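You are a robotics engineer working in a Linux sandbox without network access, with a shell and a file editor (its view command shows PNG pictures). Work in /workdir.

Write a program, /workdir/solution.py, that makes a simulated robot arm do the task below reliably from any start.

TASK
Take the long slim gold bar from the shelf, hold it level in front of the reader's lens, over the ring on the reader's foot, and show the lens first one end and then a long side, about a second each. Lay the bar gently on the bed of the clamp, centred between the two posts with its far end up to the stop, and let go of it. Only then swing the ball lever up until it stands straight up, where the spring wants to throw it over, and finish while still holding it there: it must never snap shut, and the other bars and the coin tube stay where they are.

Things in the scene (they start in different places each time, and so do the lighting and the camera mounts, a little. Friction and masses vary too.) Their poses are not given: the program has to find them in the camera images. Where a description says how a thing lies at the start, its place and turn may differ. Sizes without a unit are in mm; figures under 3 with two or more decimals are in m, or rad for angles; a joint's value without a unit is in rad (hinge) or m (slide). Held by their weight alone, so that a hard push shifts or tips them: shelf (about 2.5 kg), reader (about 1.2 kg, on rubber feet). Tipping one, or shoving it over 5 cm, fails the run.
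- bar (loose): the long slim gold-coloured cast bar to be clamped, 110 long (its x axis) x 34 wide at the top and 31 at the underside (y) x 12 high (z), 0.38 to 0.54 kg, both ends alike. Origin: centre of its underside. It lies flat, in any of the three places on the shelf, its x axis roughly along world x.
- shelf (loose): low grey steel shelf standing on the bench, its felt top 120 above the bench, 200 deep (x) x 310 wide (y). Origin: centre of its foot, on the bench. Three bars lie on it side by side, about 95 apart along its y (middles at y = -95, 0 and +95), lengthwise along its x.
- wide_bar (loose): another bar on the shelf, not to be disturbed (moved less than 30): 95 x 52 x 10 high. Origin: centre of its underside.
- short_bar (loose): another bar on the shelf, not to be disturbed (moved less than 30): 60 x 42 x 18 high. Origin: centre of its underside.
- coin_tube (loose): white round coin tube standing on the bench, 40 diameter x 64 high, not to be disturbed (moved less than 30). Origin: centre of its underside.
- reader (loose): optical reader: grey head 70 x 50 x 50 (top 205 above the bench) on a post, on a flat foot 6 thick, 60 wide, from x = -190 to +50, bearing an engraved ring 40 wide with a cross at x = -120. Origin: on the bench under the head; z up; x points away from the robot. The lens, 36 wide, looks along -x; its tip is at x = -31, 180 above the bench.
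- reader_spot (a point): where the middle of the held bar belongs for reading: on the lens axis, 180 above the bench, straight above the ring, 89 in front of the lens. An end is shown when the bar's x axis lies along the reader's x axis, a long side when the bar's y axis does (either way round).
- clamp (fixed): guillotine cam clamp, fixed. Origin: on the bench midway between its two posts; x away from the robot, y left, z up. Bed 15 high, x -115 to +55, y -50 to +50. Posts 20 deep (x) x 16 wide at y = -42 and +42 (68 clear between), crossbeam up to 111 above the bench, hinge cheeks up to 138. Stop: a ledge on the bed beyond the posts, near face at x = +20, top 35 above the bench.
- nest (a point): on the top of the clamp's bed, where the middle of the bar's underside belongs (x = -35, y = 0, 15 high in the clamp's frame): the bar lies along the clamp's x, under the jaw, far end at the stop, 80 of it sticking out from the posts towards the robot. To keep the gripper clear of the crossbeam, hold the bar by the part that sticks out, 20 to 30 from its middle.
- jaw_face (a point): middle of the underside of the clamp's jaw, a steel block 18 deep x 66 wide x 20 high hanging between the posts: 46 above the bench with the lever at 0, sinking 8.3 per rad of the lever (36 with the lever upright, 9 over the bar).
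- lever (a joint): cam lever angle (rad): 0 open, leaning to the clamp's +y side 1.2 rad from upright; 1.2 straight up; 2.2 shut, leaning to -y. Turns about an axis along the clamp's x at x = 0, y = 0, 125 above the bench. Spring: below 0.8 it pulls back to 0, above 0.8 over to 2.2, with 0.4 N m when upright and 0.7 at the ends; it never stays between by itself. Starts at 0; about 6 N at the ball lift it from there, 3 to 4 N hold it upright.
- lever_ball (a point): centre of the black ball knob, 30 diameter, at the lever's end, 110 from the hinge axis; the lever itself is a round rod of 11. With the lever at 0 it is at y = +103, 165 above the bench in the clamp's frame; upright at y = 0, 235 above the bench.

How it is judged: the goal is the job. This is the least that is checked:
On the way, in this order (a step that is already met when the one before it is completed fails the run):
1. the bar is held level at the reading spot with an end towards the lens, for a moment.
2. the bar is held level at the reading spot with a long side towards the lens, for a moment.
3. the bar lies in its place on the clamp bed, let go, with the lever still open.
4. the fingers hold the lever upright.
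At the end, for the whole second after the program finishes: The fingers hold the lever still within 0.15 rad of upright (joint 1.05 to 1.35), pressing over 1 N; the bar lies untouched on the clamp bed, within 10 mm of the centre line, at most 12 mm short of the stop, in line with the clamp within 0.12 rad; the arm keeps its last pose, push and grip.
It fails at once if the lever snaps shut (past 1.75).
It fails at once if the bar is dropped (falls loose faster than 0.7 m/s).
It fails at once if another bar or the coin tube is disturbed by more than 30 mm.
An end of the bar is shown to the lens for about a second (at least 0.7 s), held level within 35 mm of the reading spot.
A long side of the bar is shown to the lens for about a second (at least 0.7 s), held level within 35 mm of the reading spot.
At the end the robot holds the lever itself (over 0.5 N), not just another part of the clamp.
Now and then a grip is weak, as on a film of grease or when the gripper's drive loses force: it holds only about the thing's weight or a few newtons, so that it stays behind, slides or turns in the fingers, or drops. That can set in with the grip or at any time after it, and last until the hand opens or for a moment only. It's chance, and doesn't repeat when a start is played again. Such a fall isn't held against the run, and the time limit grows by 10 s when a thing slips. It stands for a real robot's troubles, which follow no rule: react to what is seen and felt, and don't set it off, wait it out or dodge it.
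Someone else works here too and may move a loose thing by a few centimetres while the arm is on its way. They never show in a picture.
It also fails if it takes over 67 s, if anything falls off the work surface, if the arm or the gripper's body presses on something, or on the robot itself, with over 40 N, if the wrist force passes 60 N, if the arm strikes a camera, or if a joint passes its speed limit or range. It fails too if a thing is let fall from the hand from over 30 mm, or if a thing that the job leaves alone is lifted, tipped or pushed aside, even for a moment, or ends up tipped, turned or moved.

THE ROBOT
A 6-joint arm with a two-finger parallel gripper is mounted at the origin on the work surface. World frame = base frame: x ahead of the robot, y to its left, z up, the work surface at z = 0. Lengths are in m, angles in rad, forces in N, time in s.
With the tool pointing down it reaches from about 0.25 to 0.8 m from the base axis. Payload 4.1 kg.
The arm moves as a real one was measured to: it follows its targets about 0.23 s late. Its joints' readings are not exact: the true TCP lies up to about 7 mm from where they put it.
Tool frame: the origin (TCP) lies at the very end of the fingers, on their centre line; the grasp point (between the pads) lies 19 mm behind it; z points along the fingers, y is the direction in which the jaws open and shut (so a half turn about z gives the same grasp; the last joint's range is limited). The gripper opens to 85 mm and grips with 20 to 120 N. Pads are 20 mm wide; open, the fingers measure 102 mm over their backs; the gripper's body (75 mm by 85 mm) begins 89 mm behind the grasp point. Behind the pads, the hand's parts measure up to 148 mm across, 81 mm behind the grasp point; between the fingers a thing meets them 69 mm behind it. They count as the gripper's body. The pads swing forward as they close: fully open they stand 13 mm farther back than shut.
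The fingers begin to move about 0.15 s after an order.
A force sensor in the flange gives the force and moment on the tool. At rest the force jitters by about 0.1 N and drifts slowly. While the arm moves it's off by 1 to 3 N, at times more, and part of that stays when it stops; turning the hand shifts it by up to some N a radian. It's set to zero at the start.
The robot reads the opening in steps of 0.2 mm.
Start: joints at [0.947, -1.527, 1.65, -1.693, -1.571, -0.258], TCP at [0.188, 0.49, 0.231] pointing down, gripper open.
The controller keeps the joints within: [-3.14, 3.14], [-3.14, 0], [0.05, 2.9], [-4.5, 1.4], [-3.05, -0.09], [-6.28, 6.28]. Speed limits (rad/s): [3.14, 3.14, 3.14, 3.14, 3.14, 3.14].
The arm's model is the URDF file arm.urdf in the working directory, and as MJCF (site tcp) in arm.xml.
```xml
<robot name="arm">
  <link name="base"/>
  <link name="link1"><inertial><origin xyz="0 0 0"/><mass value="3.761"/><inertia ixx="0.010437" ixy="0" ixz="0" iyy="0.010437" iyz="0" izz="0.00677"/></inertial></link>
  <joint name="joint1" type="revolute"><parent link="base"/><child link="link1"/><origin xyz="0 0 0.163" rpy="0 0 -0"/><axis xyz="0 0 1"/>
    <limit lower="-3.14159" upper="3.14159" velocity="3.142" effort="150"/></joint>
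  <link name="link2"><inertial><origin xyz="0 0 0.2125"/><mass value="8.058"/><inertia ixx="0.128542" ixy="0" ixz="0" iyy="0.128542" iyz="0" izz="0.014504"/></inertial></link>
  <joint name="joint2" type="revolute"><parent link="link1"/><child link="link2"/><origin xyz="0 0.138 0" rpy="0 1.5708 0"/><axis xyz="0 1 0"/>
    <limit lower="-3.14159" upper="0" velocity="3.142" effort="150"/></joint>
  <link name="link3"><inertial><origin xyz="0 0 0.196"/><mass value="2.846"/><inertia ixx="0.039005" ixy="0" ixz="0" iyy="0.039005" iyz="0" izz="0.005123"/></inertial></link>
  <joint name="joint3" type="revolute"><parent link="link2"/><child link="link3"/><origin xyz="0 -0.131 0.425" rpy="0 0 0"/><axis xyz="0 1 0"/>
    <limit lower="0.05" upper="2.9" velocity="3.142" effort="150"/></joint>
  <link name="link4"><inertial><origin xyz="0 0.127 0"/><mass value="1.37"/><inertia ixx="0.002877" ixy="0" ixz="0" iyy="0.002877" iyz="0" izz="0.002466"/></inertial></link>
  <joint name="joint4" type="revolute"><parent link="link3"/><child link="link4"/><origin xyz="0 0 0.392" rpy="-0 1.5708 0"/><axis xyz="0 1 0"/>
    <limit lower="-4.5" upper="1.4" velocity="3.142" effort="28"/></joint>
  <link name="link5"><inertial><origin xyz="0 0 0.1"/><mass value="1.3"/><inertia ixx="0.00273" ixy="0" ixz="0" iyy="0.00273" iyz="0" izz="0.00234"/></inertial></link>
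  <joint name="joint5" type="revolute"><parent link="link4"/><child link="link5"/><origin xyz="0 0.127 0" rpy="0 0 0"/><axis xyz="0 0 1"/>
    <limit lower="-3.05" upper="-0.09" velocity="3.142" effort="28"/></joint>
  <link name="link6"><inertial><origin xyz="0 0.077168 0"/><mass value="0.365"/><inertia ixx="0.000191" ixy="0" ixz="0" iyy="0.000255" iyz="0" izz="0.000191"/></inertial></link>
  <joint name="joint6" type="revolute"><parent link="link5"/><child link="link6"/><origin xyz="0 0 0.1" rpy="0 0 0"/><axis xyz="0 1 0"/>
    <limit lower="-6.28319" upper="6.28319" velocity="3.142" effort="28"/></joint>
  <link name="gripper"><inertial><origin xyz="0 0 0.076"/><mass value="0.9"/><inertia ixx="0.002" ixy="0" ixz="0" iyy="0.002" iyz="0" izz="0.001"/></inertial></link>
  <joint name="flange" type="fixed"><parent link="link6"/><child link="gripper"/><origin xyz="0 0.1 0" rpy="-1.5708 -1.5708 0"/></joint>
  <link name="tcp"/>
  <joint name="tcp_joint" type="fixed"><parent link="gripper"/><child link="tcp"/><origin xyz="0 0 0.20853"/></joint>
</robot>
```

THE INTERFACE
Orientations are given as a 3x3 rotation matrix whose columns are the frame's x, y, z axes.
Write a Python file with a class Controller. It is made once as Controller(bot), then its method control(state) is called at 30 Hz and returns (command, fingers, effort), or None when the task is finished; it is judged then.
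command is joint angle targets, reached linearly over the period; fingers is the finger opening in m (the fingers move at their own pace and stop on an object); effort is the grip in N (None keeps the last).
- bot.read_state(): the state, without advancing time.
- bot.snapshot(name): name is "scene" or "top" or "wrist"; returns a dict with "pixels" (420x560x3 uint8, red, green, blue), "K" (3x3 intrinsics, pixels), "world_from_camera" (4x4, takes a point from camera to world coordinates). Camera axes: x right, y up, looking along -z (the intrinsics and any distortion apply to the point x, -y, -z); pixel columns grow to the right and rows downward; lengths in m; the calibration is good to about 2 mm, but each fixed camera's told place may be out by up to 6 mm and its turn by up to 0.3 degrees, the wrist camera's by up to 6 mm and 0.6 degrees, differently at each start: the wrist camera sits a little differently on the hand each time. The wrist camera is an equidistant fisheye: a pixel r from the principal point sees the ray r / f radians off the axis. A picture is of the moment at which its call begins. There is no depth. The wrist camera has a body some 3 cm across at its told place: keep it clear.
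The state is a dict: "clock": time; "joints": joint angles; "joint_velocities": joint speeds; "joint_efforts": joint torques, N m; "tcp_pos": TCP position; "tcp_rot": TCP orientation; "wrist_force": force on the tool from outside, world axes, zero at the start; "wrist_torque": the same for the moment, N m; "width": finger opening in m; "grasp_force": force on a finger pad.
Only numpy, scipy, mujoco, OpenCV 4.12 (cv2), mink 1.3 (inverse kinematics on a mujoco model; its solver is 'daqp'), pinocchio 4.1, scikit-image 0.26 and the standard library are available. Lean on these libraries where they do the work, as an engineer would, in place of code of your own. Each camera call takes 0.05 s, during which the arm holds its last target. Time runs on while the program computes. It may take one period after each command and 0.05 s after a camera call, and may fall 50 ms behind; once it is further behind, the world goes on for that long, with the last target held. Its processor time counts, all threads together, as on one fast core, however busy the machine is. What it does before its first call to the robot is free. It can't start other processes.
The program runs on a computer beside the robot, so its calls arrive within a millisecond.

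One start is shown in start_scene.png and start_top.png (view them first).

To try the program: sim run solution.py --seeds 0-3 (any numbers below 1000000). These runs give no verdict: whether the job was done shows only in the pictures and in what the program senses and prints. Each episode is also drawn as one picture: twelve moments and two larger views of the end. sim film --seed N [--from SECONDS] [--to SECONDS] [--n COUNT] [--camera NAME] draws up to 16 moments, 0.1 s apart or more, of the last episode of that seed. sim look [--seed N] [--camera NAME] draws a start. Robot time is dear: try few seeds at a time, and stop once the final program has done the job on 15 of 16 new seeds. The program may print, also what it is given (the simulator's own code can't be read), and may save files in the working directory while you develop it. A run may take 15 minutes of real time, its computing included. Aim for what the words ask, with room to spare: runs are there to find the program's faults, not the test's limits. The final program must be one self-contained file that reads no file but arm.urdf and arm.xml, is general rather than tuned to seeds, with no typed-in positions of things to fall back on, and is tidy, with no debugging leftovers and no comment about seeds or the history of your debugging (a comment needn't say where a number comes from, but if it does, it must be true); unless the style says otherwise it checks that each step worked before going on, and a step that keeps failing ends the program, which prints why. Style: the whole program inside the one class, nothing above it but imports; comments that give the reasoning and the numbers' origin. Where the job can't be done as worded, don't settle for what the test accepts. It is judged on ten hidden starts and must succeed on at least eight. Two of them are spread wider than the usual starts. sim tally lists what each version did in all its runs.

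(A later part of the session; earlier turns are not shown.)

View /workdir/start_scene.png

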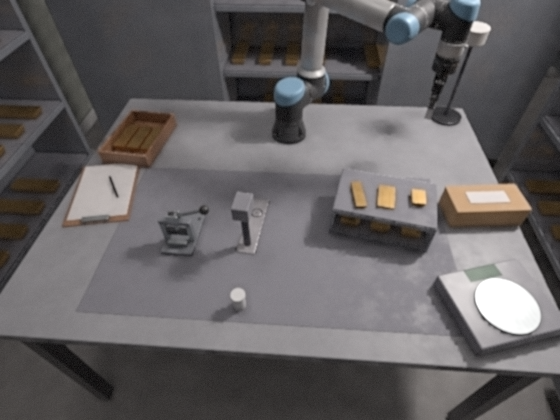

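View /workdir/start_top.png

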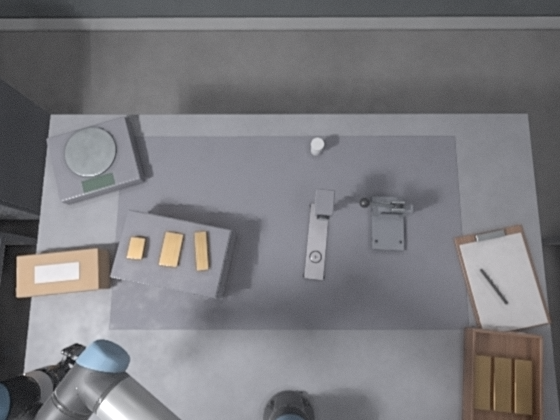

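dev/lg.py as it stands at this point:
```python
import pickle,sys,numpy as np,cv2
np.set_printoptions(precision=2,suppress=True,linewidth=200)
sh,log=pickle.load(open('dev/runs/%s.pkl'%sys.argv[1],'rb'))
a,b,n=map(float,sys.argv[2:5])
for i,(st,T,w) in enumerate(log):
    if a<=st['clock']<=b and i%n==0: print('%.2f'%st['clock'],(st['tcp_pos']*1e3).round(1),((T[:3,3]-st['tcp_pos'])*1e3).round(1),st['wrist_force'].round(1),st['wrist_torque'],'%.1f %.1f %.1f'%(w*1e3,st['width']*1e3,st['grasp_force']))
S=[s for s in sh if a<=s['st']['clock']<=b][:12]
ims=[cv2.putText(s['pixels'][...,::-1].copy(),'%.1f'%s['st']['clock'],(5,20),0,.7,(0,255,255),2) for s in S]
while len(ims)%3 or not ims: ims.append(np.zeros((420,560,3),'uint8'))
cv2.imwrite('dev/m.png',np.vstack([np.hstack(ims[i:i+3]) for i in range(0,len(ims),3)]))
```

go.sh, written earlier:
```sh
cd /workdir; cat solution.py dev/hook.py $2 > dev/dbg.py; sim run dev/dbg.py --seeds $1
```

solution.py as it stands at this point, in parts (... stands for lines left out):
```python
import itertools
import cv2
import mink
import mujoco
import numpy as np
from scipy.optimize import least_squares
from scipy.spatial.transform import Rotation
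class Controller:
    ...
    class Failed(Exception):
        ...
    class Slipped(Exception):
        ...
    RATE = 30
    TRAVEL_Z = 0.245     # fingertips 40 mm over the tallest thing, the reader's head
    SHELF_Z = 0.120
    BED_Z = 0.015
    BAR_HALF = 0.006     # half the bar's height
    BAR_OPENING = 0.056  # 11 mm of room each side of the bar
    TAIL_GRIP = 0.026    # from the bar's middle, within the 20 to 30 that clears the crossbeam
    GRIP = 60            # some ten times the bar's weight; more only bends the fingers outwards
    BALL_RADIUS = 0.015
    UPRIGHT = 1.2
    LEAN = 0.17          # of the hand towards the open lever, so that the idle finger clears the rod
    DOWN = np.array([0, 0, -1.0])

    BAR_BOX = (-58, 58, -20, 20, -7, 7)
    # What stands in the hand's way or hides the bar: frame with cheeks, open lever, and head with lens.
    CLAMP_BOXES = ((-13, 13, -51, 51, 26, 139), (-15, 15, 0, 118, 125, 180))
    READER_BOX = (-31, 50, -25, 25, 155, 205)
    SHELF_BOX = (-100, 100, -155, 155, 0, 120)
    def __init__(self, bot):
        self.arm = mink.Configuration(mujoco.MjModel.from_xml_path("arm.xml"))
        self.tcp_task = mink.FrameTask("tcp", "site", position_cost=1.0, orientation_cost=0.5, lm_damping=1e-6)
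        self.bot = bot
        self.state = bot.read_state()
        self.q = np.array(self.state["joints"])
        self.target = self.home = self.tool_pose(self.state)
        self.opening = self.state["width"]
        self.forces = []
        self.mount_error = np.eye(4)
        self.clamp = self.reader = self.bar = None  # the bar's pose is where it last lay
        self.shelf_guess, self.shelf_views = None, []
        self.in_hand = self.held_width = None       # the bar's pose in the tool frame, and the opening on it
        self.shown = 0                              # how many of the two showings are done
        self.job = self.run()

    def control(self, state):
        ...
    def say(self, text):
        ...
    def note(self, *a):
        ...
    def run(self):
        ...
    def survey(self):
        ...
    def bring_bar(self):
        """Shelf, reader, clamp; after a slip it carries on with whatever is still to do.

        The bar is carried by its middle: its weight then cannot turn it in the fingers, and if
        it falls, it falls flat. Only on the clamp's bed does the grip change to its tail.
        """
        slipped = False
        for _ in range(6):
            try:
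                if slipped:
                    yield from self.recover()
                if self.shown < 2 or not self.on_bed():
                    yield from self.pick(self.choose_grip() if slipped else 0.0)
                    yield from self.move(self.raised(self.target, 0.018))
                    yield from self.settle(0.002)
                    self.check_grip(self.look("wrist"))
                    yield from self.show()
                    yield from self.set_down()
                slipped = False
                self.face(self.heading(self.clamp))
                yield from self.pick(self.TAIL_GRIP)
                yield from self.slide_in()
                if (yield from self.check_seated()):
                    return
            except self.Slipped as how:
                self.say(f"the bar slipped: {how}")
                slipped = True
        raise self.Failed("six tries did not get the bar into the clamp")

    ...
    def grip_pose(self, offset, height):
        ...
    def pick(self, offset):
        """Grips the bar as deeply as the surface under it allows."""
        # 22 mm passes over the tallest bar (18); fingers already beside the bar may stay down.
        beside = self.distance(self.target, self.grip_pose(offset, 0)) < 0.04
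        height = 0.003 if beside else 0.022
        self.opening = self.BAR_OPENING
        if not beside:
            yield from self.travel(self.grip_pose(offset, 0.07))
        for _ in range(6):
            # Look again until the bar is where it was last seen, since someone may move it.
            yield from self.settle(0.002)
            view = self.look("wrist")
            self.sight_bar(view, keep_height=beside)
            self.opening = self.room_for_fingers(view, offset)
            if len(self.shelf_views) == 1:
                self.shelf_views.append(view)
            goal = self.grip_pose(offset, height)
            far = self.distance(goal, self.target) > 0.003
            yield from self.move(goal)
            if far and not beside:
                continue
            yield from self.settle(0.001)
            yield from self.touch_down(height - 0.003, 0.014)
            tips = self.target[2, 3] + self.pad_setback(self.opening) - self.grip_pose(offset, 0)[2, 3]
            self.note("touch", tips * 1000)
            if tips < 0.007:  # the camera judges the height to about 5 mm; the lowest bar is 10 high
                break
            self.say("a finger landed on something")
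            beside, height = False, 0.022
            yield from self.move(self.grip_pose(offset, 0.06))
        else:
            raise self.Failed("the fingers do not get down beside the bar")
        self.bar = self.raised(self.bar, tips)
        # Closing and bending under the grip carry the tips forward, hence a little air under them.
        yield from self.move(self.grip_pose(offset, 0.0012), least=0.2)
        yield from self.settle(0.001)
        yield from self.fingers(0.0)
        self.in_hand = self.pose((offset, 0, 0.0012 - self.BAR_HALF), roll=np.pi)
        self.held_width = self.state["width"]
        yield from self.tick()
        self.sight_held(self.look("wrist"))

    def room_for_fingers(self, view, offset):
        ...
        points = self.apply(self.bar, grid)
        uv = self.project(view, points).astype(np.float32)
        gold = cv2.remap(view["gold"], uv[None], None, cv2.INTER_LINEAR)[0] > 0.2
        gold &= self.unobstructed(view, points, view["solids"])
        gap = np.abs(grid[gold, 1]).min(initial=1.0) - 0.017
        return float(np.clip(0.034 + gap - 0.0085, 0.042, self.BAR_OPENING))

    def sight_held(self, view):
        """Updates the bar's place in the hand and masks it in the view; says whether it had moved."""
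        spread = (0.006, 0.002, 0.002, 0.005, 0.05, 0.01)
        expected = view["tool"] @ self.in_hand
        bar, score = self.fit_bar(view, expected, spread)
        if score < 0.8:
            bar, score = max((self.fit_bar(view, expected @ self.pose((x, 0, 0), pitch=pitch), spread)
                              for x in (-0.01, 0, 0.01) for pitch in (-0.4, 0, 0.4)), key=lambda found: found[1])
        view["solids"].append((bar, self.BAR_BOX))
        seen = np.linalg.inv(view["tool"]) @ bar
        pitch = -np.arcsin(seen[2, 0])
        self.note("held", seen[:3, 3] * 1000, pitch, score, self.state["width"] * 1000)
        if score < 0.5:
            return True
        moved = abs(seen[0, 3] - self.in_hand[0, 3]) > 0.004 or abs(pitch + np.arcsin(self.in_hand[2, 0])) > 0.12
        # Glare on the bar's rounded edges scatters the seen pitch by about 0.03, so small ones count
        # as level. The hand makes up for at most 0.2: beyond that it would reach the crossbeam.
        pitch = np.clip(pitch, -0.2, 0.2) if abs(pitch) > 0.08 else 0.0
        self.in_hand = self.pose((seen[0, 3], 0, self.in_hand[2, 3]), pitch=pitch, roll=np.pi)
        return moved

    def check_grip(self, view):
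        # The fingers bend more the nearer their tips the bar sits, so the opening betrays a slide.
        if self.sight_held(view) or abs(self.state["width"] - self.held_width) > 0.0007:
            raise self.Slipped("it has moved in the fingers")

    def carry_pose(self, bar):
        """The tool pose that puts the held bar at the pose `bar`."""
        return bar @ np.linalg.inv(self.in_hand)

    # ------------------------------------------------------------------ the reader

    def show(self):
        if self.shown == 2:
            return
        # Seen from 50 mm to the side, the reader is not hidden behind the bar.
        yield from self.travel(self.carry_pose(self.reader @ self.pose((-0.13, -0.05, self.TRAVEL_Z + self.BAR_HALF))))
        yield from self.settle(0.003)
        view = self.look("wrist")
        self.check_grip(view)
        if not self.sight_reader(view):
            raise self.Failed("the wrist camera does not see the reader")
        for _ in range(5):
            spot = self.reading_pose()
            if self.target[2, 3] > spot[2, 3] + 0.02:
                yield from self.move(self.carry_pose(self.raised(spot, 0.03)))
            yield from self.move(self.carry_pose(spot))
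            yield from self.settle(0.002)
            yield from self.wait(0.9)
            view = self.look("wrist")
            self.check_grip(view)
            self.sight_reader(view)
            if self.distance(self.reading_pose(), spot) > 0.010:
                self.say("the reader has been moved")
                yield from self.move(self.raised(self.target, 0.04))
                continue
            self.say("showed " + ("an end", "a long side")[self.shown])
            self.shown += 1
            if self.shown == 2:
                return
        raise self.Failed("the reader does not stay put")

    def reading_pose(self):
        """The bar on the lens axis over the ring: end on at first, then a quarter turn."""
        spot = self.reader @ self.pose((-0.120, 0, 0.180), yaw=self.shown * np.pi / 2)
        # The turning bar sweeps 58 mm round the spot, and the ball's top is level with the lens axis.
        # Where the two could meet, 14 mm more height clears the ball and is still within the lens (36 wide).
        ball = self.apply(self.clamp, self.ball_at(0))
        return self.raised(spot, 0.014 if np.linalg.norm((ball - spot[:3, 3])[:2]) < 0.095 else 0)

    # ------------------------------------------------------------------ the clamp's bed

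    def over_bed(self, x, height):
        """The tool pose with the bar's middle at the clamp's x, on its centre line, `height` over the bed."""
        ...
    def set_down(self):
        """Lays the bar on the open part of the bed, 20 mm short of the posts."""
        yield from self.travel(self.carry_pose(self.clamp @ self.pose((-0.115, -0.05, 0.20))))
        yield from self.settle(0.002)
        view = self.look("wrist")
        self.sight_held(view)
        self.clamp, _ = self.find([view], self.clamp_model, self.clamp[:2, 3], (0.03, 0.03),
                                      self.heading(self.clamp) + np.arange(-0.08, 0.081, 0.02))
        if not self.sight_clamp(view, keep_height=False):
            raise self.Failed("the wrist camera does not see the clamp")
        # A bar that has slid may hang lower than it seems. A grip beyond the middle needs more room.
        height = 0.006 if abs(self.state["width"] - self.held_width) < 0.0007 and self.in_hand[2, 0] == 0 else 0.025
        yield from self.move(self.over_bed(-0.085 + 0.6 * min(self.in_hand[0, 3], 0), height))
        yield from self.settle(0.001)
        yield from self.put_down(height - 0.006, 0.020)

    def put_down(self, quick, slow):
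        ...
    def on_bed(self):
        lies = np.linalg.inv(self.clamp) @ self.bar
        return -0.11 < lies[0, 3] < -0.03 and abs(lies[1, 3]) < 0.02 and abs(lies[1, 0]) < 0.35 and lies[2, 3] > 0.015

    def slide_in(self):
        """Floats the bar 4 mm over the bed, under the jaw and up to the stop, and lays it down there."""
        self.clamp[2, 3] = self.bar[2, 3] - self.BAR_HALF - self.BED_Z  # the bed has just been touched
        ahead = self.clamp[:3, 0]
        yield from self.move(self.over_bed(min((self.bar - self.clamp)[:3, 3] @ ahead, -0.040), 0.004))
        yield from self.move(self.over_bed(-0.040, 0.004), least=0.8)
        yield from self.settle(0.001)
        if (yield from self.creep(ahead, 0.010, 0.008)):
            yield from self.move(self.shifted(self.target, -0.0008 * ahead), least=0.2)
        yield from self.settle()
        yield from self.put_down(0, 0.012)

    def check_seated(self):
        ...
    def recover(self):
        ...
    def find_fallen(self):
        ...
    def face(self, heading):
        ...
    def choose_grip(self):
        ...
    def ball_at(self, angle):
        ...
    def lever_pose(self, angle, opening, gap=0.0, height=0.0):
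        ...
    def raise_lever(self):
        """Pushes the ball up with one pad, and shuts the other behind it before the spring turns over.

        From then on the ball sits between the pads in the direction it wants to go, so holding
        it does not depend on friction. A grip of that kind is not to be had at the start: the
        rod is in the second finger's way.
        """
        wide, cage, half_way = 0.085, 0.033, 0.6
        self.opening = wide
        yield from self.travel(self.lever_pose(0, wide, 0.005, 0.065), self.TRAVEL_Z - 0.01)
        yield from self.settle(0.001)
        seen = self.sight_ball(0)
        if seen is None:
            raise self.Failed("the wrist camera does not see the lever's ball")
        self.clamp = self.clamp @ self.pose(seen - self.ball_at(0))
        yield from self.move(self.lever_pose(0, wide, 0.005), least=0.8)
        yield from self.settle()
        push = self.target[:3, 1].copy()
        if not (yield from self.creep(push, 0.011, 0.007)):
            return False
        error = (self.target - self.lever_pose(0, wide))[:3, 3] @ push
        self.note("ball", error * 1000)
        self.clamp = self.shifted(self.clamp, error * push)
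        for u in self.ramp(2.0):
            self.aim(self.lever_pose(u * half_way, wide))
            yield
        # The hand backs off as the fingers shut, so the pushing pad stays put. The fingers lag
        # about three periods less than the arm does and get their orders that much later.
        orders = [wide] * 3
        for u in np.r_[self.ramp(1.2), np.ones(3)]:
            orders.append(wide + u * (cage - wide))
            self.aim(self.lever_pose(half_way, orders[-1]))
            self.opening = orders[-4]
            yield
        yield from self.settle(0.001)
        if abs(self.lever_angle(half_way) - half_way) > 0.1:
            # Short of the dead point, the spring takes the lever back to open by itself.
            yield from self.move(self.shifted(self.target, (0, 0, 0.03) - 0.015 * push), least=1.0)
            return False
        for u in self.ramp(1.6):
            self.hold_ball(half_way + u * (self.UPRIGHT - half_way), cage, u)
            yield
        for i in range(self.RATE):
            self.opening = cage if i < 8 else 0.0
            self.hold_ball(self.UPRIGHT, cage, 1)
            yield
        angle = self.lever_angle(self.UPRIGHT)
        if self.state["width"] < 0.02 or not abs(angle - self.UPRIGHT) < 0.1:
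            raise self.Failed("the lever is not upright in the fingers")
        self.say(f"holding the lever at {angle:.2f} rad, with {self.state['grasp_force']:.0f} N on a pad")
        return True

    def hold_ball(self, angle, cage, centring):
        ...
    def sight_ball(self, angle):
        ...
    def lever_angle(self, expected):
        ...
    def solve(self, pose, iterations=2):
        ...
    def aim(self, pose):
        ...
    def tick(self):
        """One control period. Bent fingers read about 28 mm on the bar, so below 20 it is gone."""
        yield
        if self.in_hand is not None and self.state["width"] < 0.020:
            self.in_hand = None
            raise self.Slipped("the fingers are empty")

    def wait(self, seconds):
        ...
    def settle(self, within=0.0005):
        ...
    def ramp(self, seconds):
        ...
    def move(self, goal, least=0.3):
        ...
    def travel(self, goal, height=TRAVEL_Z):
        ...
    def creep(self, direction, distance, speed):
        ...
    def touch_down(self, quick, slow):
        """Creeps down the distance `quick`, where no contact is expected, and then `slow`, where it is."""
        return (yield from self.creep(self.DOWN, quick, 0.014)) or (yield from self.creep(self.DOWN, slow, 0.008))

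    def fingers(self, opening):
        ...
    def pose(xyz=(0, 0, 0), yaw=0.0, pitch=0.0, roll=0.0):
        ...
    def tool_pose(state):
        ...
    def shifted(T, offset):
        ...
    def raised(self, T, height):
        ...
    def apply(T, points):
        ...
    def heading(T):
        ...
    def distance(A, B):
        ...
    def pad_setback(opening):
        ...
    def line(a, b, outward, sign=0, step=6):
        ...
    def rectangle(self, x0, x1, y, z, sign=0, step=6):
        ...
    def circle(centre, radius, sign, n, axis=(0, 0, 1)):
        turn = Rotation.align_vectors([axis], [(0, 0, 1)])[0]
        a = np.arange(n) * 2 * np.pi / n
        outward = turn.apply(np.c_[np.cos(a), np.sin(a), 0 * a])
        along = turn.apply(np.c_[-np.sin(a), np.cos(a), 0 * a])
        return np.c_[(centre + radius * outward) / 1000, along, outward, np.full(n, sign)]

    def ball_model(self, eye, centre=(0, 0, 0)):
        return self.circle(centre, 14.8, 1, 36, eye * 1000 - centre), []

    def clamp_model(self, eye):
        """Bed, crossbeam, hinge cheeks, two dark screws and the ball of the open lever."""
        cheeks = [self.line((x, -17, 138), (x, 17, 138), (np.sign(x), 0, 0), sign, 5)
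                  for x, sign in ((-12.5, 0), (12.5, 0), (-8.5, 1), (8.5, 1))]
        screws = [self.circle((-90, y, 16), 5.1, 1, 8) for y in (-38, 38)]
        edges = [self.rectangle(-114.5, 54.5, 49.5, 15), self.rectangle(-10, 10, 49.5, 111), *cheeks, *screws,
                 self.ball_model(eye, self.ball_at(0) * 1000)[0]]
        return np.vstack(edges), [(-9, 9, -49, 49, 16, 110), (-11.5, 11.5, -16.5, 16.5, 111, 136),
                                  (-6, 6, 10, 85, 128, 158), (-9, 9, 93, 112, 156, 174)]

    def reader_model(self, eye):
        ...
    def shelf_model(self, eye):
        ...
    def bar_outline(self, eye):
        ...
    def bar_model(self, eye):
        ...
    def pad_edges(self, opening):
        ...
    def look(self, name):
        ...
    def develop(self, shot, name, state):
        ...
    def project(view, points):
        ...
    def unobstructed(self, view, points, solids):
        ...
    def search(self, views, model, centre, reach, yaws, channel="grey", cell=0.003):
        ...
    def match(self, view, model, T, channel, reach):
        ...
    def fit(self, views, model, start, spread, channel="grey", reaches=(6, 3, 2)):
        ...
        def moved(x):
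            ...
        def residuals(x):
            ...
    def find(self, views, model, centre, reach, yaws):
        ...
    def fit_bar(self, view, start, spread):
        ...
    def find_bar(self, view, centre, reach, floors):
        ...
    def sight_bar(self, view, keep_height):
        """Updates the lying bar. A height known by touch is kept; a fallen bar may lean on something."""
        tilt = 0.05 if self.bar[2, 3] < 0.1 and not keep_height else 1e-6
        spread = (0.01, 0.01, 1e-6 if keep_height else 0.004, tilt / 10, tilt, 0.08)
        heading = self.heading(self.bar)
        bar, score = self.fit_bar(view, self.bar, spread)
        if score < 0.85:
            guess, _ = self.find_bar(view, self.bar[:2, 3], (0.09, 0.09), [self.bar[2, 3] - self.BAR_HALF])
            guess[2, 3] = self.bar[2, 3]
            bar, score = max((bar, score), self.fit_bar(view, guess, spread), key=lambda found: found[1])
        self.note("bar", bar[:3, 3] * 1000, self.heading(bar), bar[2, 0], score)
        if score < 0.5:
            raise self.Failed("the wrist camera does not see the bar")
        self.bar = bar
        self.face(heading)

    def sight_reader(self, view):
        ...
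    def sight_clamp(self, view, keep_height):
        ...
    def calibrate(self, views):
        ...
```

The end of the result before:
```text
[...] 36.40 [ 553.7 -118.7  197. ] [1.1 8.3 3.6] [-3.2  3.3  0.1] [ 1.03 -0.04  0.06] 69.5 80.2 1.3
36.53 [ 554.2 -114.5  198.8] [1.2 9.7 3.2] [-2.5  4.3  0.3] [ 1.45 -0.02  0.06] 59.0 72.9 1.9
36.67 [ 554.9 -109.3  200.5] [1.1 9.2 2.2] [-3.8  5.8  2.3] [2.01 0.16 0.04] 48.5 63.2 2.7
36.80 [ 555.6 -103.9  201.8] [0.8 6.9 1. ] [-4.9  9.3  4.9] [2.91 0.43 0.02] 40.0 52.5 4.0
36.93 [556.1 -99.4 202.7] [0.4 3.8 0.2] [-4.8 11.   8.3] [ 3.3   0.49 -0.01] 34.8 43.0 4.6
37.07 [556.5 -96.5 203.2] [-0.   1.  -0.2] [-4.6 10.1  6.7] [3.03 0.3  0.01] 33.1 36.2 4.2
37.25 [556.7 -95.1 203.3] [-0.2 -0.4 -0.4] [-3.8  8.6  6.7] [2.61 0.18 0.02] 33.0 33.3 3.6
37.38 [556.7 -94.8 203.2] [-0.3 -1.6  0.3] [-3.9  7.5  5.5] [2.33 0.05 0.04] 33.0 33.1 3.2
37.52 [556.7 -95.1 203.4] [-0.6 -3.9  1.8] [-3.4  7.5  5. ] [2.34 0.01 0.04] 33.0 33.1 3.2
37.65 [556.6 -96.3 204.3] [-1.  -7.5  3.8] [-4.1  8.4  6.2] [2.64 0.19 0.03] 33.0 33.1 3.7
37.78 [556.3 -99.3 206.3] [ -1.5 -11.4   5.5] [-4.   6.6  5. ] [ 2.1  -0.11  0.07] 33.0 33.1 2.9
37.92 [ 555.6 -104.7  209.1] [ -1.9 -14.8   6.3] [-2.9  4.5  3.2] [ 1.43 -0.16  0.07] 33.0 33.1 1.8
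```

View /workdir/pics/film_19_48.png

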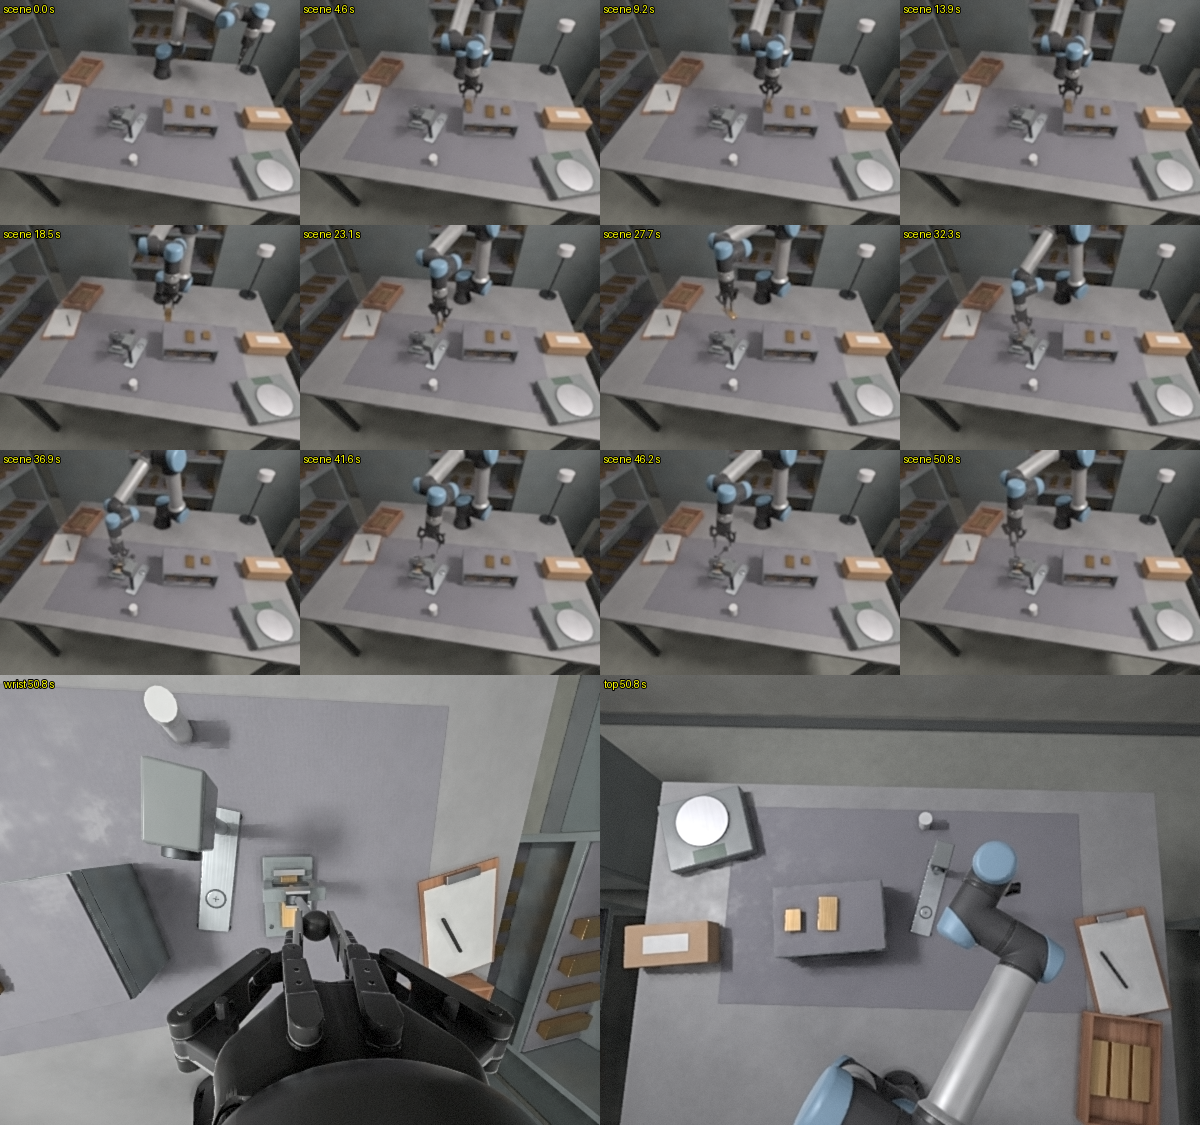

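```bash
cd /workdir; python dev/lg.py 214742995 33.5 36.7 3; echo; python dev/lg.py 214687443 23.8 27.8 4
```

```text
33.55 [ 444.2 -210.6    9.9] [-0.   0.1  0.2] [-7.   2.2 12.6] [ 0.77  1.31 -0.03] 56.0 56.0 6.3
33.65 [ 444.2 -210.7    9.9] [-0.1  0.2  3. ] [-10.7   5.   20.9] [ 1.74  2.54 -0.03] 56.0 56.0 10.3
33.75 [ 444.1 -210.5   10.2] [-0.   0.   5.4] [-2.2 -0.6 -0.6] [ 0.02 -0.04  0.03] 56.0 56.0 0.0
33.85 [ 444.1 -210.5   12. ] [ 0.  -0.   3.6] [-1.7 -1.2 -0.6] [ 0.02 -0.04  0.02] 56.0 56.0 0.0
33.95 [ 444.2 -210.6   13.8] [-0.   0.   1.8] [-2.  -0.5 -0.1] [ 0.01 -0.03  0.03] 56.0 56.0 0.0
34.05 [ 444.2 -210.5   14.8] [-0.   0.   0.8] [-2.  -0.4 -0.2] [ 0.01 -0.04  0.02] 0.0 56.0 0.0
34.15 [ 444.2 -210.5   15.2] [-0.   0.   0.3] [-2.7 -0.4 -0.4] [ 0.01 -0.04  0.04] 0.0 56.0 0.0
34.25 [ 444.2 -210.5   15.4] [-0.   0.   0.1] [-2.3 -0.8 -0.6] [ 0.   -0.04  0.02] 0.0 50.1 0.0
34.35 [ 444.2 -210.5   15.5] [-0.   0.   0.1] [-2.5 -0.7 -0.4] [ 0.01 -0.03  0.03] 0.0 35.0 0.0
34.45 [ 444.5 -210.9   16.1] [-0.4  0.4 -0.6] [-2.6 -0.1  8.8] [0.11 0.19 0.04] 0.0 27.9 60.3
34.55 [ 444.5 -210.9   16.1] [-0.4  0.4 -0.5] [-2.9 -0.2  8.3] [0.1  0.16 0.05] 0.0 27.9 60.3
34.70 [ 444.5 -210.9   16.2] [-0.9  0.3  1.9] [-2.5 -0.9  7.7] [0.02 0.05 0.04] 0.0 27.9 60.3
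34.80 [ 444.2 -210.7   16.3] [-1.1  0.1  5.1] [-2.2 -0.9 -2. ] [-0.1  -0.22  0.01] 0.0 27.9 59.5
34.90 [ 443.7 -210.5   17.5] [-0.6 -0.1  4.4] [-1.5 -0.7 -0.4] [ 0.06 -0.42  0.05] 0.0 27.9 59.6
35.00 [ 443.6 -210.6   19.5] [ 1.  -0.1  2.4] [-0.9 -0.1 -1. ] [ 0.05 -0.53  0.04] 0.0 27.9 59.6
35.10 [ 443.7 -210.6   20.8] [ 6.2 -0.5  1.1] [-2.6 -0.4 -0.3] [ 0.04 -0.17  0.04] 0.0 27.9 59.6
35.20 [ 445.  -210.7   21.4] [13.7 -1.   0.5] [-3.9 -0.9 -0.3] [ 0.   -0.07  0.03] 0.0 27.9 59.6
35.30 [ 449.  -211.    21.7] [20.2 -1.5  0.2] [-3.6 -0.4 -0.8] [ 0.01 -0.06  0.03] 0.0 27.9 59.6
35.40 [ 455.7 -211.6   21.8] [23.1 -1.6  0.1] [-2.9  0.2 -0.1] [ 0.01 -0.09  0.03] 0.0 27.9 59.6
35.50 [ 464.3 -212.2   21.9] [21.1 -1.4 -0. ] [-2.8  0.2 -0.9] [-0.   -0.14  0.03] 0.0 27.9 59.6
35.60 [ 473.  -212.9   22. ] [15.1 -1.  -0.1] [-2.4 -0.  -0.7] [-0.01 -0.21  0.03] 0.0 27.9 59.6
35.70 [ 480.  -213.4   21.9] [ 8.4 -0.5 -0. ] [-3.1 -0.6 -0.8] [-0.01 -0.23  0.02] 0.0 27.9 59.6
35.80 [ 484.3 -213.7   21.9] [ 4.  -0.2 -0. ] [-2.3 -1.3 -0.6] [-0.   -0.22  0.02] 0.0 27.9 59.6
35.90 [ 486.5 -213.8   21.9] [ 1.8 -0.1  0. ] [-2.6 -0.9 -0.3] [-0.   -0.19  0.03] 0.0 27.9 59.6
36.00 [ 487.5 -213.8   21.9] [ 1.1 -0.1  0. ] [-2.8 -0.8 -0.3] [ 0.   -0.17  0.03] 0.0 27.9 59.6
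36.10 [ 488.  -213.9   21.9] [ 1.4 -0.1  0. ] [-3.1 -1.1 -0.1] [-0.01 -0.15  0.02] 0.0 27.9 59.6
36.20 [ 488.5 -213.9   21.9] [ 1.7 -0.1  0. ] [-3.2 -1.1  0.1] [ 0.01 -0.15  0.03] 0.0 27.9 59.6
36.30 [ 489.1 -214.    21.9] [ 1.9 -0.1  0. ] [-3.5 -1.   0.3] [-0.   -0.15  0.03] 0.0 27.9 59.6
36.40 [ 489.8 -214.    21.9] [ 2.  -0.1  0. ] [-3.  -1.3  0.6] [ 0.   -0.15  0.03] 0.0 27.9 59.6
36.50 [ 490.5 -214.1   21.9] [ 2.1 -0.1  0. ] [-3.  -0.9 -0.4] [ 0.   -0.15  0.02] 0.0 27.9 59.6
36.60 [ 491.3 -214.1   21.9] [ 2.1 -0.1 -0. ] [-2.7 -0.6 -0.1] [-0.   -0.15  0.03] 0.0 27.9 59.6
36.70 [ 492.1 -214.2   21.9] [ 2.1 -0.1 -0. ] [-3.  -0.8 -0.3] [-0.   -0.15  0.02] 0.0 27.9 59.6

23.84 [ 525.5 -210.4   15.7] [-0.1  0.1 -0.1] [-3.3  0.6 18. ] [0.83 1.48 0.21] 0.0 30.5 27.5
23.98 [ 525.9 -210.6   16.2] [-0.4  0.3 -0.6] [ 1.8 -3.4  7.3] [0.04 0.11 0.16] 0.0 27.9 60.6
24.16 [ 525.9 -210.5   16.2] [-0.9 -0.1  1. ] [ 2.2 -3.6  6.9] [0.   0.04 0.15] 0.0 27.9 60.6
24.29 [ 525.4 -210.4   16.4] [-1.1 -0.7  3.2] [ 3.1 -3.8 -2.8] [-0.13 -0.18  0.14] 0.0 27.9 59.7
24.43 [ 524.5 -210.6   17.5] [ 0.5 -0.5  2.1] [ 2.3 -3.8 -4.4] [-0.13  0.05  0.15] 0.0 27.9 59.7
24.56 [ 524.5 -210.8   18.6] [6.6 0.4 1. ] [ 2.  -3.6 -4.1] [-0.12  0.08  0.14] 0.0 27.9 59.7
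24.69 [ 527.  -210.6   19. ] [16.3  1.6  0.6] [ 1.3 -3.7 -4. ] [-0.13  0.13  0.13] 0.0 27.9 59.7
24.82 [ 534.2 -209.9   19.2] [22.7  2.4  0.4] [ 1.1 -3.7 -3.2] [-0.15  0.13  0.12] 0.0 27.9 59.7
24.96 [ 545.2 -208.7   19.3] [21.1  2.4  0.3] [ 2.9 -3.5 -3.8] [-0.13  0.05  0.13] 0.0 27.9 59.7
25.09 [ 556.4 -207.4   19.3] [12.8  1.4  0.3] [ 3.5 -2.5 -3.7] [-0.11 -0.02  0.13] 0.0 27.9 59.7
25.23 [ 563.8 -206.5   19.3] [5.4 0.5 0.3] [ 2.8 -3.2 -3.5] [-0.12 -0.01  0.12] 0.0 27.9 59.7
25.36 [ 567.1 -206.    19.2] [2.1 0.  0.4] [ 2.1 -3.  -3.4] [-0.11  0.01  0.12] 0.0 27.9 59.7
25.49 [ 568.3 -205.9   19.2] [ 1.1 -0.1  0.4] [ 2.3 -3.4 -3.8] [-0.12  0.04  0.12] 0.0 27.9 59.7
25.62 [ 568.8 -205.8   19.2] [ 1.7 -0.   0.4] [ 2.3 -3.1 -3.9] [-0.11  0.04  0.12] 0.0 27.9 59.7
25.76 [ 569.5 -205.8   19.2] [2.1 0.  0.4] [ 2.3 -3.2 -3.8] [-0.11  0.04  0.13] 0.0 27.9 59.7
25.89 [ 570.4 -205.7   19.2] [2.3 0.1 0.4] [ 2.2 -3.2 -3.7] [-0.12  0.04  0.13] 0.0 27.9 59.7
26.02 [ 571.4 -205.6   19.2] [2.3 0.1 0.4] [ 2.  -3.5 -3.7] [-0.12  0.05  0.12] 0.0 27.9 59.7
26.16 [ 572.4 -205.4   19.2] [2.3 0.1 0.4] [ 2.  -3.7 -4.3] [-0.11  0.05  0.13] 0.0 27.9 59.7
26.29 [ 573.5 -205.3   19.2] [2.3 0.1 0.4] [ 2.3 -3.5 -3.9] [-0.12  0.05  0.13] 0.0 27.9 59.7
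26.43 [ 574.2 -205.3   19.1] [-0.3 -0.2  0.6] [-3.1 -4.3 -3.4] [-0.38  1.62  0.18] 0.0 27.9 59.7
26.56 [ 574.1 -205.4   19. ] [-0.9 -0.2  0.6] [-1.4 -4.3 -3.1] [-0.32  1.03  0.16] 0.0 27.9 59.7
26.69 [ 573.7 -205.3   19.2] [-0.6 -0.2  0.4] [ 2.5 -3.2 -3.7] [-0.12  0.05  0.13] 0.0 27.9 59.7
26.82 [ 573.2 -205.4   19.2] [-0.  -0.2 -0.1] [ 2.4 -3.3 -3.7] [-0.12  0.05  0.13] 0.0 27.9 59.7
26.96 [ 573.  -205.4   19.1] [ 0.2 -0.2 -1.1] [ 2.5 -3.2 -3.6] [-0.12  0.06  0.13] 0.0 27.9 59.7
27.09 [ 572.9 -205.4   18.4] [ 0.3 -0.2 -1.5] [ 2.3 -3.6 -3.8] [-0.14  0.05  0.13] 0.0 27.9 59.7
27.23 [ 572.9 -205.4   17.5] [ 0.3 -0.2 -1.6] [ 2.2 -3.8 -3.9] [-0.13  0.05  0.14] 0.0 27.9 59.7
27.36 [ 572.9 -205.4   16.5] [ 0.2 -0.1 -1.7] [ 2.1 -3.5 -1.9] [-0.11  0.03  0.14] 0.0 27.9 59.8
27.49 [ 573.3 -205.6   16.3] [-0.2  0.1  0.2] [ 0.7 -2.8  6.1] [0.18 0.47 0.17] 56.0 27.9 60.5
27.62 [ 573.1 -205.5   16.2] [ 0.1 -0.   0.4] [ 2.4 -3.2  0.2] [-0.1  -0.04  0.14] 56.0 33.9 0.0
27.76 [ 573.1 -205.6   16.4] [-0.   0.   0.1] [ 2.5 -3.5  0.3] [-0.1  -0.05  0.13] 56.0 53.9 0.0
```

```bash
cd /workdir; grep held dev/o_*.txt | cut -c5-; python dev/lg.py 214742995 31 35 900
```

View /workdir/dev/m.png

```text
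o_46.txt:      9.1     held [-0.33 -0.31 -5.48] 0.017 1.0 27.918
o_46.txt:      9.7     held [-0.29 -0.38 -5.78] 0.021 0.957 27.918
o_46.txt:     11.6     held [-0.47 -0.4  -4.88] 0.015 1.0 27.918
o_46.txt:     13.7     held [-0.51 -0.26 -4.79] 0.01 1.0 27.918
o_46.txt:     16.3     held [-0.18 -0.69 -6.  ] 0.012 1.0 27.918
o_46.txt:     19.1     held [-0.38 -0.52 -5.48] 0.01 1.0 27.918
o_46.txt:     24.7     held [26.89 -0.25 -5.6 ] 0.027 1.0 27.918
o_48.txt:      8.5     held [-0.26 -0.08 -5.28] 0.025 1.0 27.918
o_48.txt:     16.8     held [-0.17 -0.08 -5.71] 0.011 1.0 27.918
o_48.txt:     17.5     held [-0.22 -0.03 -5.4 ] 0.013 1.0 27.918
o_48.txt:     19.4     held [-0.05 -0.28 -6.99] -0.0 1.0 27.918
o_48.txt:     21.4     held [-0.12 -0.25 -6.93] 0.012 0.978 27.918
o_48.txt:     23.7     held [-0.2  -0.25 -6.83] 0.008 1.0 27.918
o_48.txt:     26.3     held [ 0.38 -0.08 -5.04] -0.004 1.0 27.918
o_48.txt:     29.1     held [-0.44 -0.1  -4.67] 0.018 0.957 27.918
o_48.txt:     34.5     held [26.85 -0.06 -4.63] 0.086 1.0 27.918
o_6.txt:      8.0     held [-0.13 -0.69 -5.37] 0.003 1.0 27.918
o_6.txt:      8.7     held [-0.11 -0.64 -5.37] 0.005 1.0 27.918
o_6.txt:     10.7     held [-0.22 -0.62 -5.13] -0.001 0.978 27.918
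o_6.txt:     12.8     held [-0.41 -0.48 -4.68] -0.004 0.978 27.918
o_6.txt:     15.4     held [-0.05 -0.56 -4.69] 0.011 0.978 27.918
o_6.txt:     18.3     held [-0.3  -0.6  -4.88] -0.001 0.957 27.918
o_6.txt:     24.0     held [27.22 -0.36 -4.99] 0.016 1.0 27.918
o_69.txt:      8.4     held [-0.04 -0.14 -5.9 ] 0.0 0.978 27.918
o_69.txt:      9.1     held [-0.07 -0.19 -6.02] 0.001 0.978 27.918
o_69.txt:     11.2     held [-0.19 -0.17 -6.09] 0.003 0.978 27.918
o_69.txt:     13.3     held [-0.33  0.01 -5.64] 0.002 1.0 27.918
o_69.txt:     15.9     held [-0.52  0.26 -3.22] -0.014 1.0 27.918
o_69.txt:     19.0     held [-0.2  -0.15 -5.3 ] 0.009 0.978 27.918
o_69.txt:     24.5     held [26.77 -0.1  -5.64] 0.01 1.0 28.116
31.65 [ 470.7 -212.6   16.3] [-8.4  0.7  0.6] [-1.9 -0.9  0.2] [ 0.01 -0.05  0.03] 56.0 56.0 0.0
```

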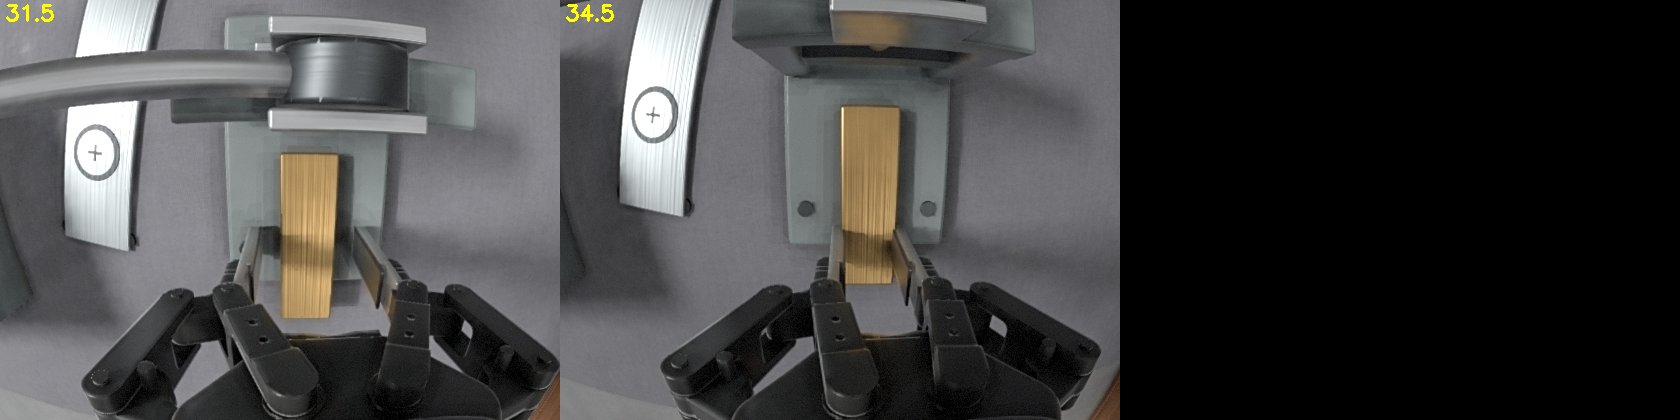

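```bash
cd /workdir; python - <<'E'
s=open('solution.py').read()
def rep(a,b):
    global s
    assert s.count(a)==1,a
    s=s.replace(a,b)
rep('''        self.shown = 0                              # how many of the two showings are done
''','''        self.shown = 0                              # how many of the two showings are done
        self.wary = False                           # after a slip, the bar's height in the hand is unsure
''')
rep("                slipped = True\n","                slipped = self.wary = True\n")
rep("self.sight_bar(view, keep_height=beside)","self.sight_bar(view, keep_height=beside and not self.wary)")
rep('''            yield from self.touch_down(height - 0.003, 0.014)
            tips = self.target[2, 3] + self.pad_setback(self.opening) - self.grip_pose(offset, 0)[2, 3]
''','''            touched = yield from self.touch_down(height - 0.003, 0.014)
            # Past an edge there is nothing to touch, and the seen height has to do.
            tips = self.target[2, 3] + self.pad_setback(self.opening) - self.grip_pose(offset, 0)[2, 3] if touched else 0
''')
rep("self.grip_pose(offset, 0.0012), least","self.grip_pose(offset, 0.0017), least")
rep('''        self.in_hand = self.pose((offset, 0, 0.0012 - self.BAR_HALF), roll=np.pi)
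        self.held_width = self.state["width"]
        yield from self.tick()
        self.sight_held(self.look("wrist"))
''','''        self.held_width = self.state["width"]
        if not self.EMPTY < self.held_width < 0.038:
            raise self.Slipped("the fingers did not close on it")
        self.in_hand = np.linalg.inv(self.target) @ self.bar
''')
rep('''        """One control period. Bent fingers read about 28 mm on the bar, so below 20 it is gone."""''','''        """One control period, watching that a held bar is still there."""''')
rep('self.state["width"] < 0.020:','self.state["width"] < self.EMPTY:')
rep('self.state["width"] < 0.02 or','self.state["width"] < self.EMPTY or')
rep('''    BALL_RADIUS = 0.015
''','''    EMPTY = 0.020        # bent by that grip, the fingers read 28 mm on the bar and 26 on the ball
    BALL_RADIUS = 0.015
''')
a=s.index('    def show(self)');b=s.index('    def reading_pose')
s=s[:a]+'''    def show(self):
        """Each showing counts only if the bar and the reader are still in place at its end."""
        if self.shown == 2:
            return
        yield from self.view_reader()
        for _ in range(6):
            spot = self.reading_pose()
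            # Coming from above, stop for a last look just over the lens: the bar's end passes it by 34 mm.
            arriving = self.distance(self.target @ self.in_hand, spot) > 0.035
            yield from self.move(self.carry_pose(self.raised(spot, 0.03 if arriving else 0)))
            yield from self.settle(0.004 if arriving else 0.002)
            yield from self.wait(0 if arriving else 0.9)
            view = self.look("wrist")
            self.check_grip(view)
            if not self.sight_reader(view) or self.distance(self.reading_pose(), spot) > 0.010:
                yield from self.view_reader()
            if self.distance(self.reading_pose(), spot) > 0.010:
                self.say("the reader has been moved")
            elif not arriving:
                self.say("showed " + ("an end", "a long side")[self.shown])
                self.shown += 1
                if self.shown == 2:
                    return
            elif self.distance(self.target @ self.in_hand, spot) > 0.035:
                yield from self.move(self.carry_pose(self.raised(spot, 0.03)))
        raise self.Failed("the reader does not stay put")

    def view_reader(self):
        """Looks from 50 mm to the side, where the bar does not hide the reader's foot."""
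        yield from self.travel(self.carry_pose(self.reader @ self.pose((-0.13, -0.05, self.TRAVEL_Z + self.BAR_HALF))))
        yield from self.settle(0.003)
        view = self.look("wrist")
        self.check_grip(view)
        if not self.sight_reader(view):
            raise self.Failed("the wrist camera does not see the reader")

'''+s[b:]
rep('''        self.sight_held(view)
        self.clamp, _''','''        self.wary |= self.has_moved(view)
        self.clamp, _''')
rep('''        height = 0.006 if abs(self.state["width"] - self.held_width) < 0.0007 and self.in_hand[2, 0] == 0 else 0.025
''','''        height = 0.025 if self.wary else 0.006
''')
rep('''    def sight_held(self, view):
        """Updates the bar's place in the hand and masks it in the view; says whether it had moved."""''','''    def has_moved(self, view):
        """Whether the bar has moved in the hand; updates its place there and masks it in the view."""''')
rep('''        moved = abs(seen[0, 3] - self.in_hand[0, 3]) > 0.004 or abs(pitch + np.arcsin(self.in_hand[2, 0])) > 0.12
''','''        # The fingers bend more the nearer their tips the bar sits, so the opening betrays a slide too.
        moved = (abs(seen[0, 3] - self.in_hand[0, 3]) > 0.004 or abs(pitch + np.arcsin(self.in_hand[2, 0])) > 0.12
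                 or abs(self.state["width"] - self.held_width) > 0.0007)
''')
rep('''        # The fingers bend more the nearer their tips the bar sits, so the opening betrays a slide.
        if self.sight_held(view) or abs(self.state["width"] - self.held_width) > 0.0007:''','''        if self.has_moved(view):''')
rep(" and lies[2, 3] > 0.015","")
rep("tilt = 0.05 if self.bar[2, 3] < 0.1 and not keep_height else 1e-6","tilt = 0.05 if self.bar[2, 3] < 0.1 and not self.on_bed() else 1e-6")
rep('''        yield from self.put_down(0, 0.012)
''','''        yield from self.put_down(0, 0.012)
        self.bar[2, 3] = self.clamp[2, 3] + self.BED_Z + self.BAR_HALF
''')
rep('''    def ball_model(self, eye, centre=(0, 0, 0)):
        return self.circle(centre, 14.8, 1, 36, eye * 1000 - centre), []''','''    def ball_model(self, eye, centre=(0, 0, 0), samples=90):
        return self.circle(centre, 14.8, 1, samples, eye * 1000 - centre), []''')
rep("self.ball_at(0) * 1000)[0]]","self.ball_at(0) * 1000, 36)[0]]")
rep("self.creep(self.DOWN, slow, 0.008)","self.creep(self.DOWN, slow, 0.007)")
open('solution.py','w').write(s)
E
cat > dev/mk.sh <<'E'
cat > dev/drop.py <<F

Base2 = Controller
class Controller(Base2):
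    did = False
    def show(self):
        if not self.did:
            self.did = True
            B = $1
            yield from self.travel(self.carry_pose(self.raised(B, 0.012)))
            yield from self.settle(0.002)
            yield from self.touch_down(0.008, 0.02)
            self.in_hand = None
            yield from self.fingers(0.056)
            yield from self.move(self.raised(self.target, 0.2))
            yield from self.move(self.shifted(self.target, (0.01, 0.05, 0)))
            raise self.Slipped("TEST")
        yield from super().show()
    def raise_lever(self):
        yield
        return True
F
bash dev/go.sh $2 dev/drop.py | grep -v drawn
E
bash dev/mk.sh "self.reader @ self.pose((-0.15, -0.02, 0.012), 0.15)" 5;  bash dev/mk.sh "self.clamp @ self.pose((-0.13, -0.03, 0.021), 0.7)" 4
```

```text
seed 5: ran (48.83 s, 0.97 s of it while the program computed)
  peaks (forces smoothed over 0.04 s; joint_speed as a share of its limit): {'wrist_N': 18.94, 'joint_speed': 0.69}
  printed:
      0.1     find (array([453.63, 313.78, 126.42]), np.float64(0.97))
      1.1     mount [-1.14 -4.86  2.09] 0.871
      3.9     bar [455.84 308.9  128.68] -0.568 0.0 0.919
      4.7     bar [455.72 309.24 128.48] -0.571 0.0 1.0
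      8.2     touch -3.112
      9.8     held [-0.4  -0.61 -5.65] 0.035 0.978 27.918
     15.9 s  the bar slipped: TEST
     17.1     find (array([432.26, -17.17,  12.29]), np.float64(1.0)) (array([431.95, -15.36,  27.  ]), np.float64(0.85))
     17.1     reader [581.95  -0.76  -0.  ] 0.021 [0.86 0.85]
     17.1 s  found the bar again at [ 0.43 -0.02  0.01]
     17.1     grip 15.0 0 0.175
     19.0     bar [432.07 -16.14  17.98] 0.177 0.045 0.988
     19.8     bar [431.82 -16.08  16.52] 0.178 0.031 0.986
     23.6     touch -4.811
     25.1     held [-0.96  0.62  0.  ] 0.018 0.913 27.918
     26.8     held [-0.32 -0.99 -7.31] 0.029 0.978 27.918
     26.8     reader [582.03  -0.83  -0.  ] 0.015 [0.83 0.83]
     27.6     held [-0.33 -0.88 -6.41] 0.054 1.0 27.918
     27.6     reader [582.69  -0.92  -0.  ] 0.016 [0.77 0.7 ]
     29.3     held [-1.17  0.87  1.03] 0.001 0.957 27.918
     29.3     reader [582.46  -0.1   -0.  ] 0.021 [0.67 0.7 ]
     29.3 s  showed an end
     31.9     held [-0.24 -0.35 -4.08] 0.007 1.0 27.918
     31.9     reader [581.99  -0.91  -0.  ] 0.011 [0.68 0.8 ]
     31.9 s  showed a long side
     34.9     held [-0.5  -0.78 -5.75] 0.028 0.978 27.918
     34.9     clamp [ 548.01 -215.4    -1.8 ] 0.075 0.81
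     38.3     down [ 462.96 -221.82   21.35]
     38.7     bar [ 463.26 -220.55   25.18] 0.074 0.0 1.0
     41.5     touch -4.7
     45.9     down [ 511.92 -218.12   21.51]
     47.4     bar [ 512.52 -218.25   20.48] 0.06 -0.0 1.0
     47.4     clamp [ 547.59 -215.55   -0.52] 0.075 0.78
     47.4 s  the bar lies 0.2 mm short of the stop, -0.1 mm off centre, turned -0.015 rad
    dev/runs/214879991.pkl
1 run
seed 4: ran (39.41 s, 0.94 s of it while the program computed)
  peaks (forces smoothed over 0.04 s; joint_speed as a share of its limit): {'wrist_N': 12.55, 'joint_speed': 0.8}
  printed:
      0.1     find (array([395.08, 271.24, 125.95]), np.float64(0.96))
      1.1     mount [ 0.69 -2.37  3.92] 0.875
      3.8     bar [398.67 268.24 127.87] -0.38 0.0 0.989
      4.6     bar [398.39 268.37 126.73] -0.381 0.0 1.0
      7.9     touch -1.435
      9.4     held [-0.18 -0.31 -4.64] -0.002 1.0 27.918
     16.2 s  the bar slipped: TEST
     17.4     find (array([ 419.6 , -312.79,    0.47]), np.float64(0.91)) (array([ 427.39, -304.97,   31.92]), np.float64(0.78))
     17.4     reader [696.1  -30.08  -0.  ] 0.086 [0.87 0.86]
     17.4 s  found the bar again at [ 0.42 -0.31  0.  ]
     17.4     grip 15.0 0 0.726
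     19.7     bar [ 421.45 -311.37   17.95] 0.733 0.155 1.0
     20.3     bar [ 421.59 -311.68   15.78] 0.736 0.182 0.986
     22.8     touch 4.537
     24.4     held [-0.04 -0.84 -0.97] 0.14 0.978 27.126
     26.6     held [-0.03 -0.43  2.4 ] 0.145 0.957 27.126
     26.6     reader [697.58 -28.97   0.  ] 0.094 [0.55 0.62]
     27.4     held [ 0.3  -0.56  2.31] 0.157 0.935 27.126
     27.4     reader [696.68 -28.7   -0.  ] 0.098 [0.51 0.55]
     29.0     held [ 0.39 -0.9   1.12] 0.144 0.891 27.126
     29.0     reader [697.66 -28.78  -0.  ] 0.097 [0.6  0.55]
     29.0 s  showed an end
     31.6     held [ 0.39 -0.94 -1.33] 0.115 1.0 27.126
     31.6     reader [697.01 -30.31  -0.  ] 0.089 [0.62 0.6 ]
     31.6 s  showed a long side
     34.8     held [-0.47 -0.42  1.7 ] 0.108 0.891 27.126
     34.8     clamp [ 562.52 -289.48   -1.79] -0.019 0.72
     37.6     down [ 477.26 -287.88   29.54]
     38.1     find (array([ 486.26, -287.88,   29.54]), np.float64(0.0))
     38.1     bar [ 477.26 -287.88   29.54] -0.019 0.0 0.0
     38.1 s  giving up: the wrist camera does not see the bar
    dev/runs/214925399.pkl
1 run
```

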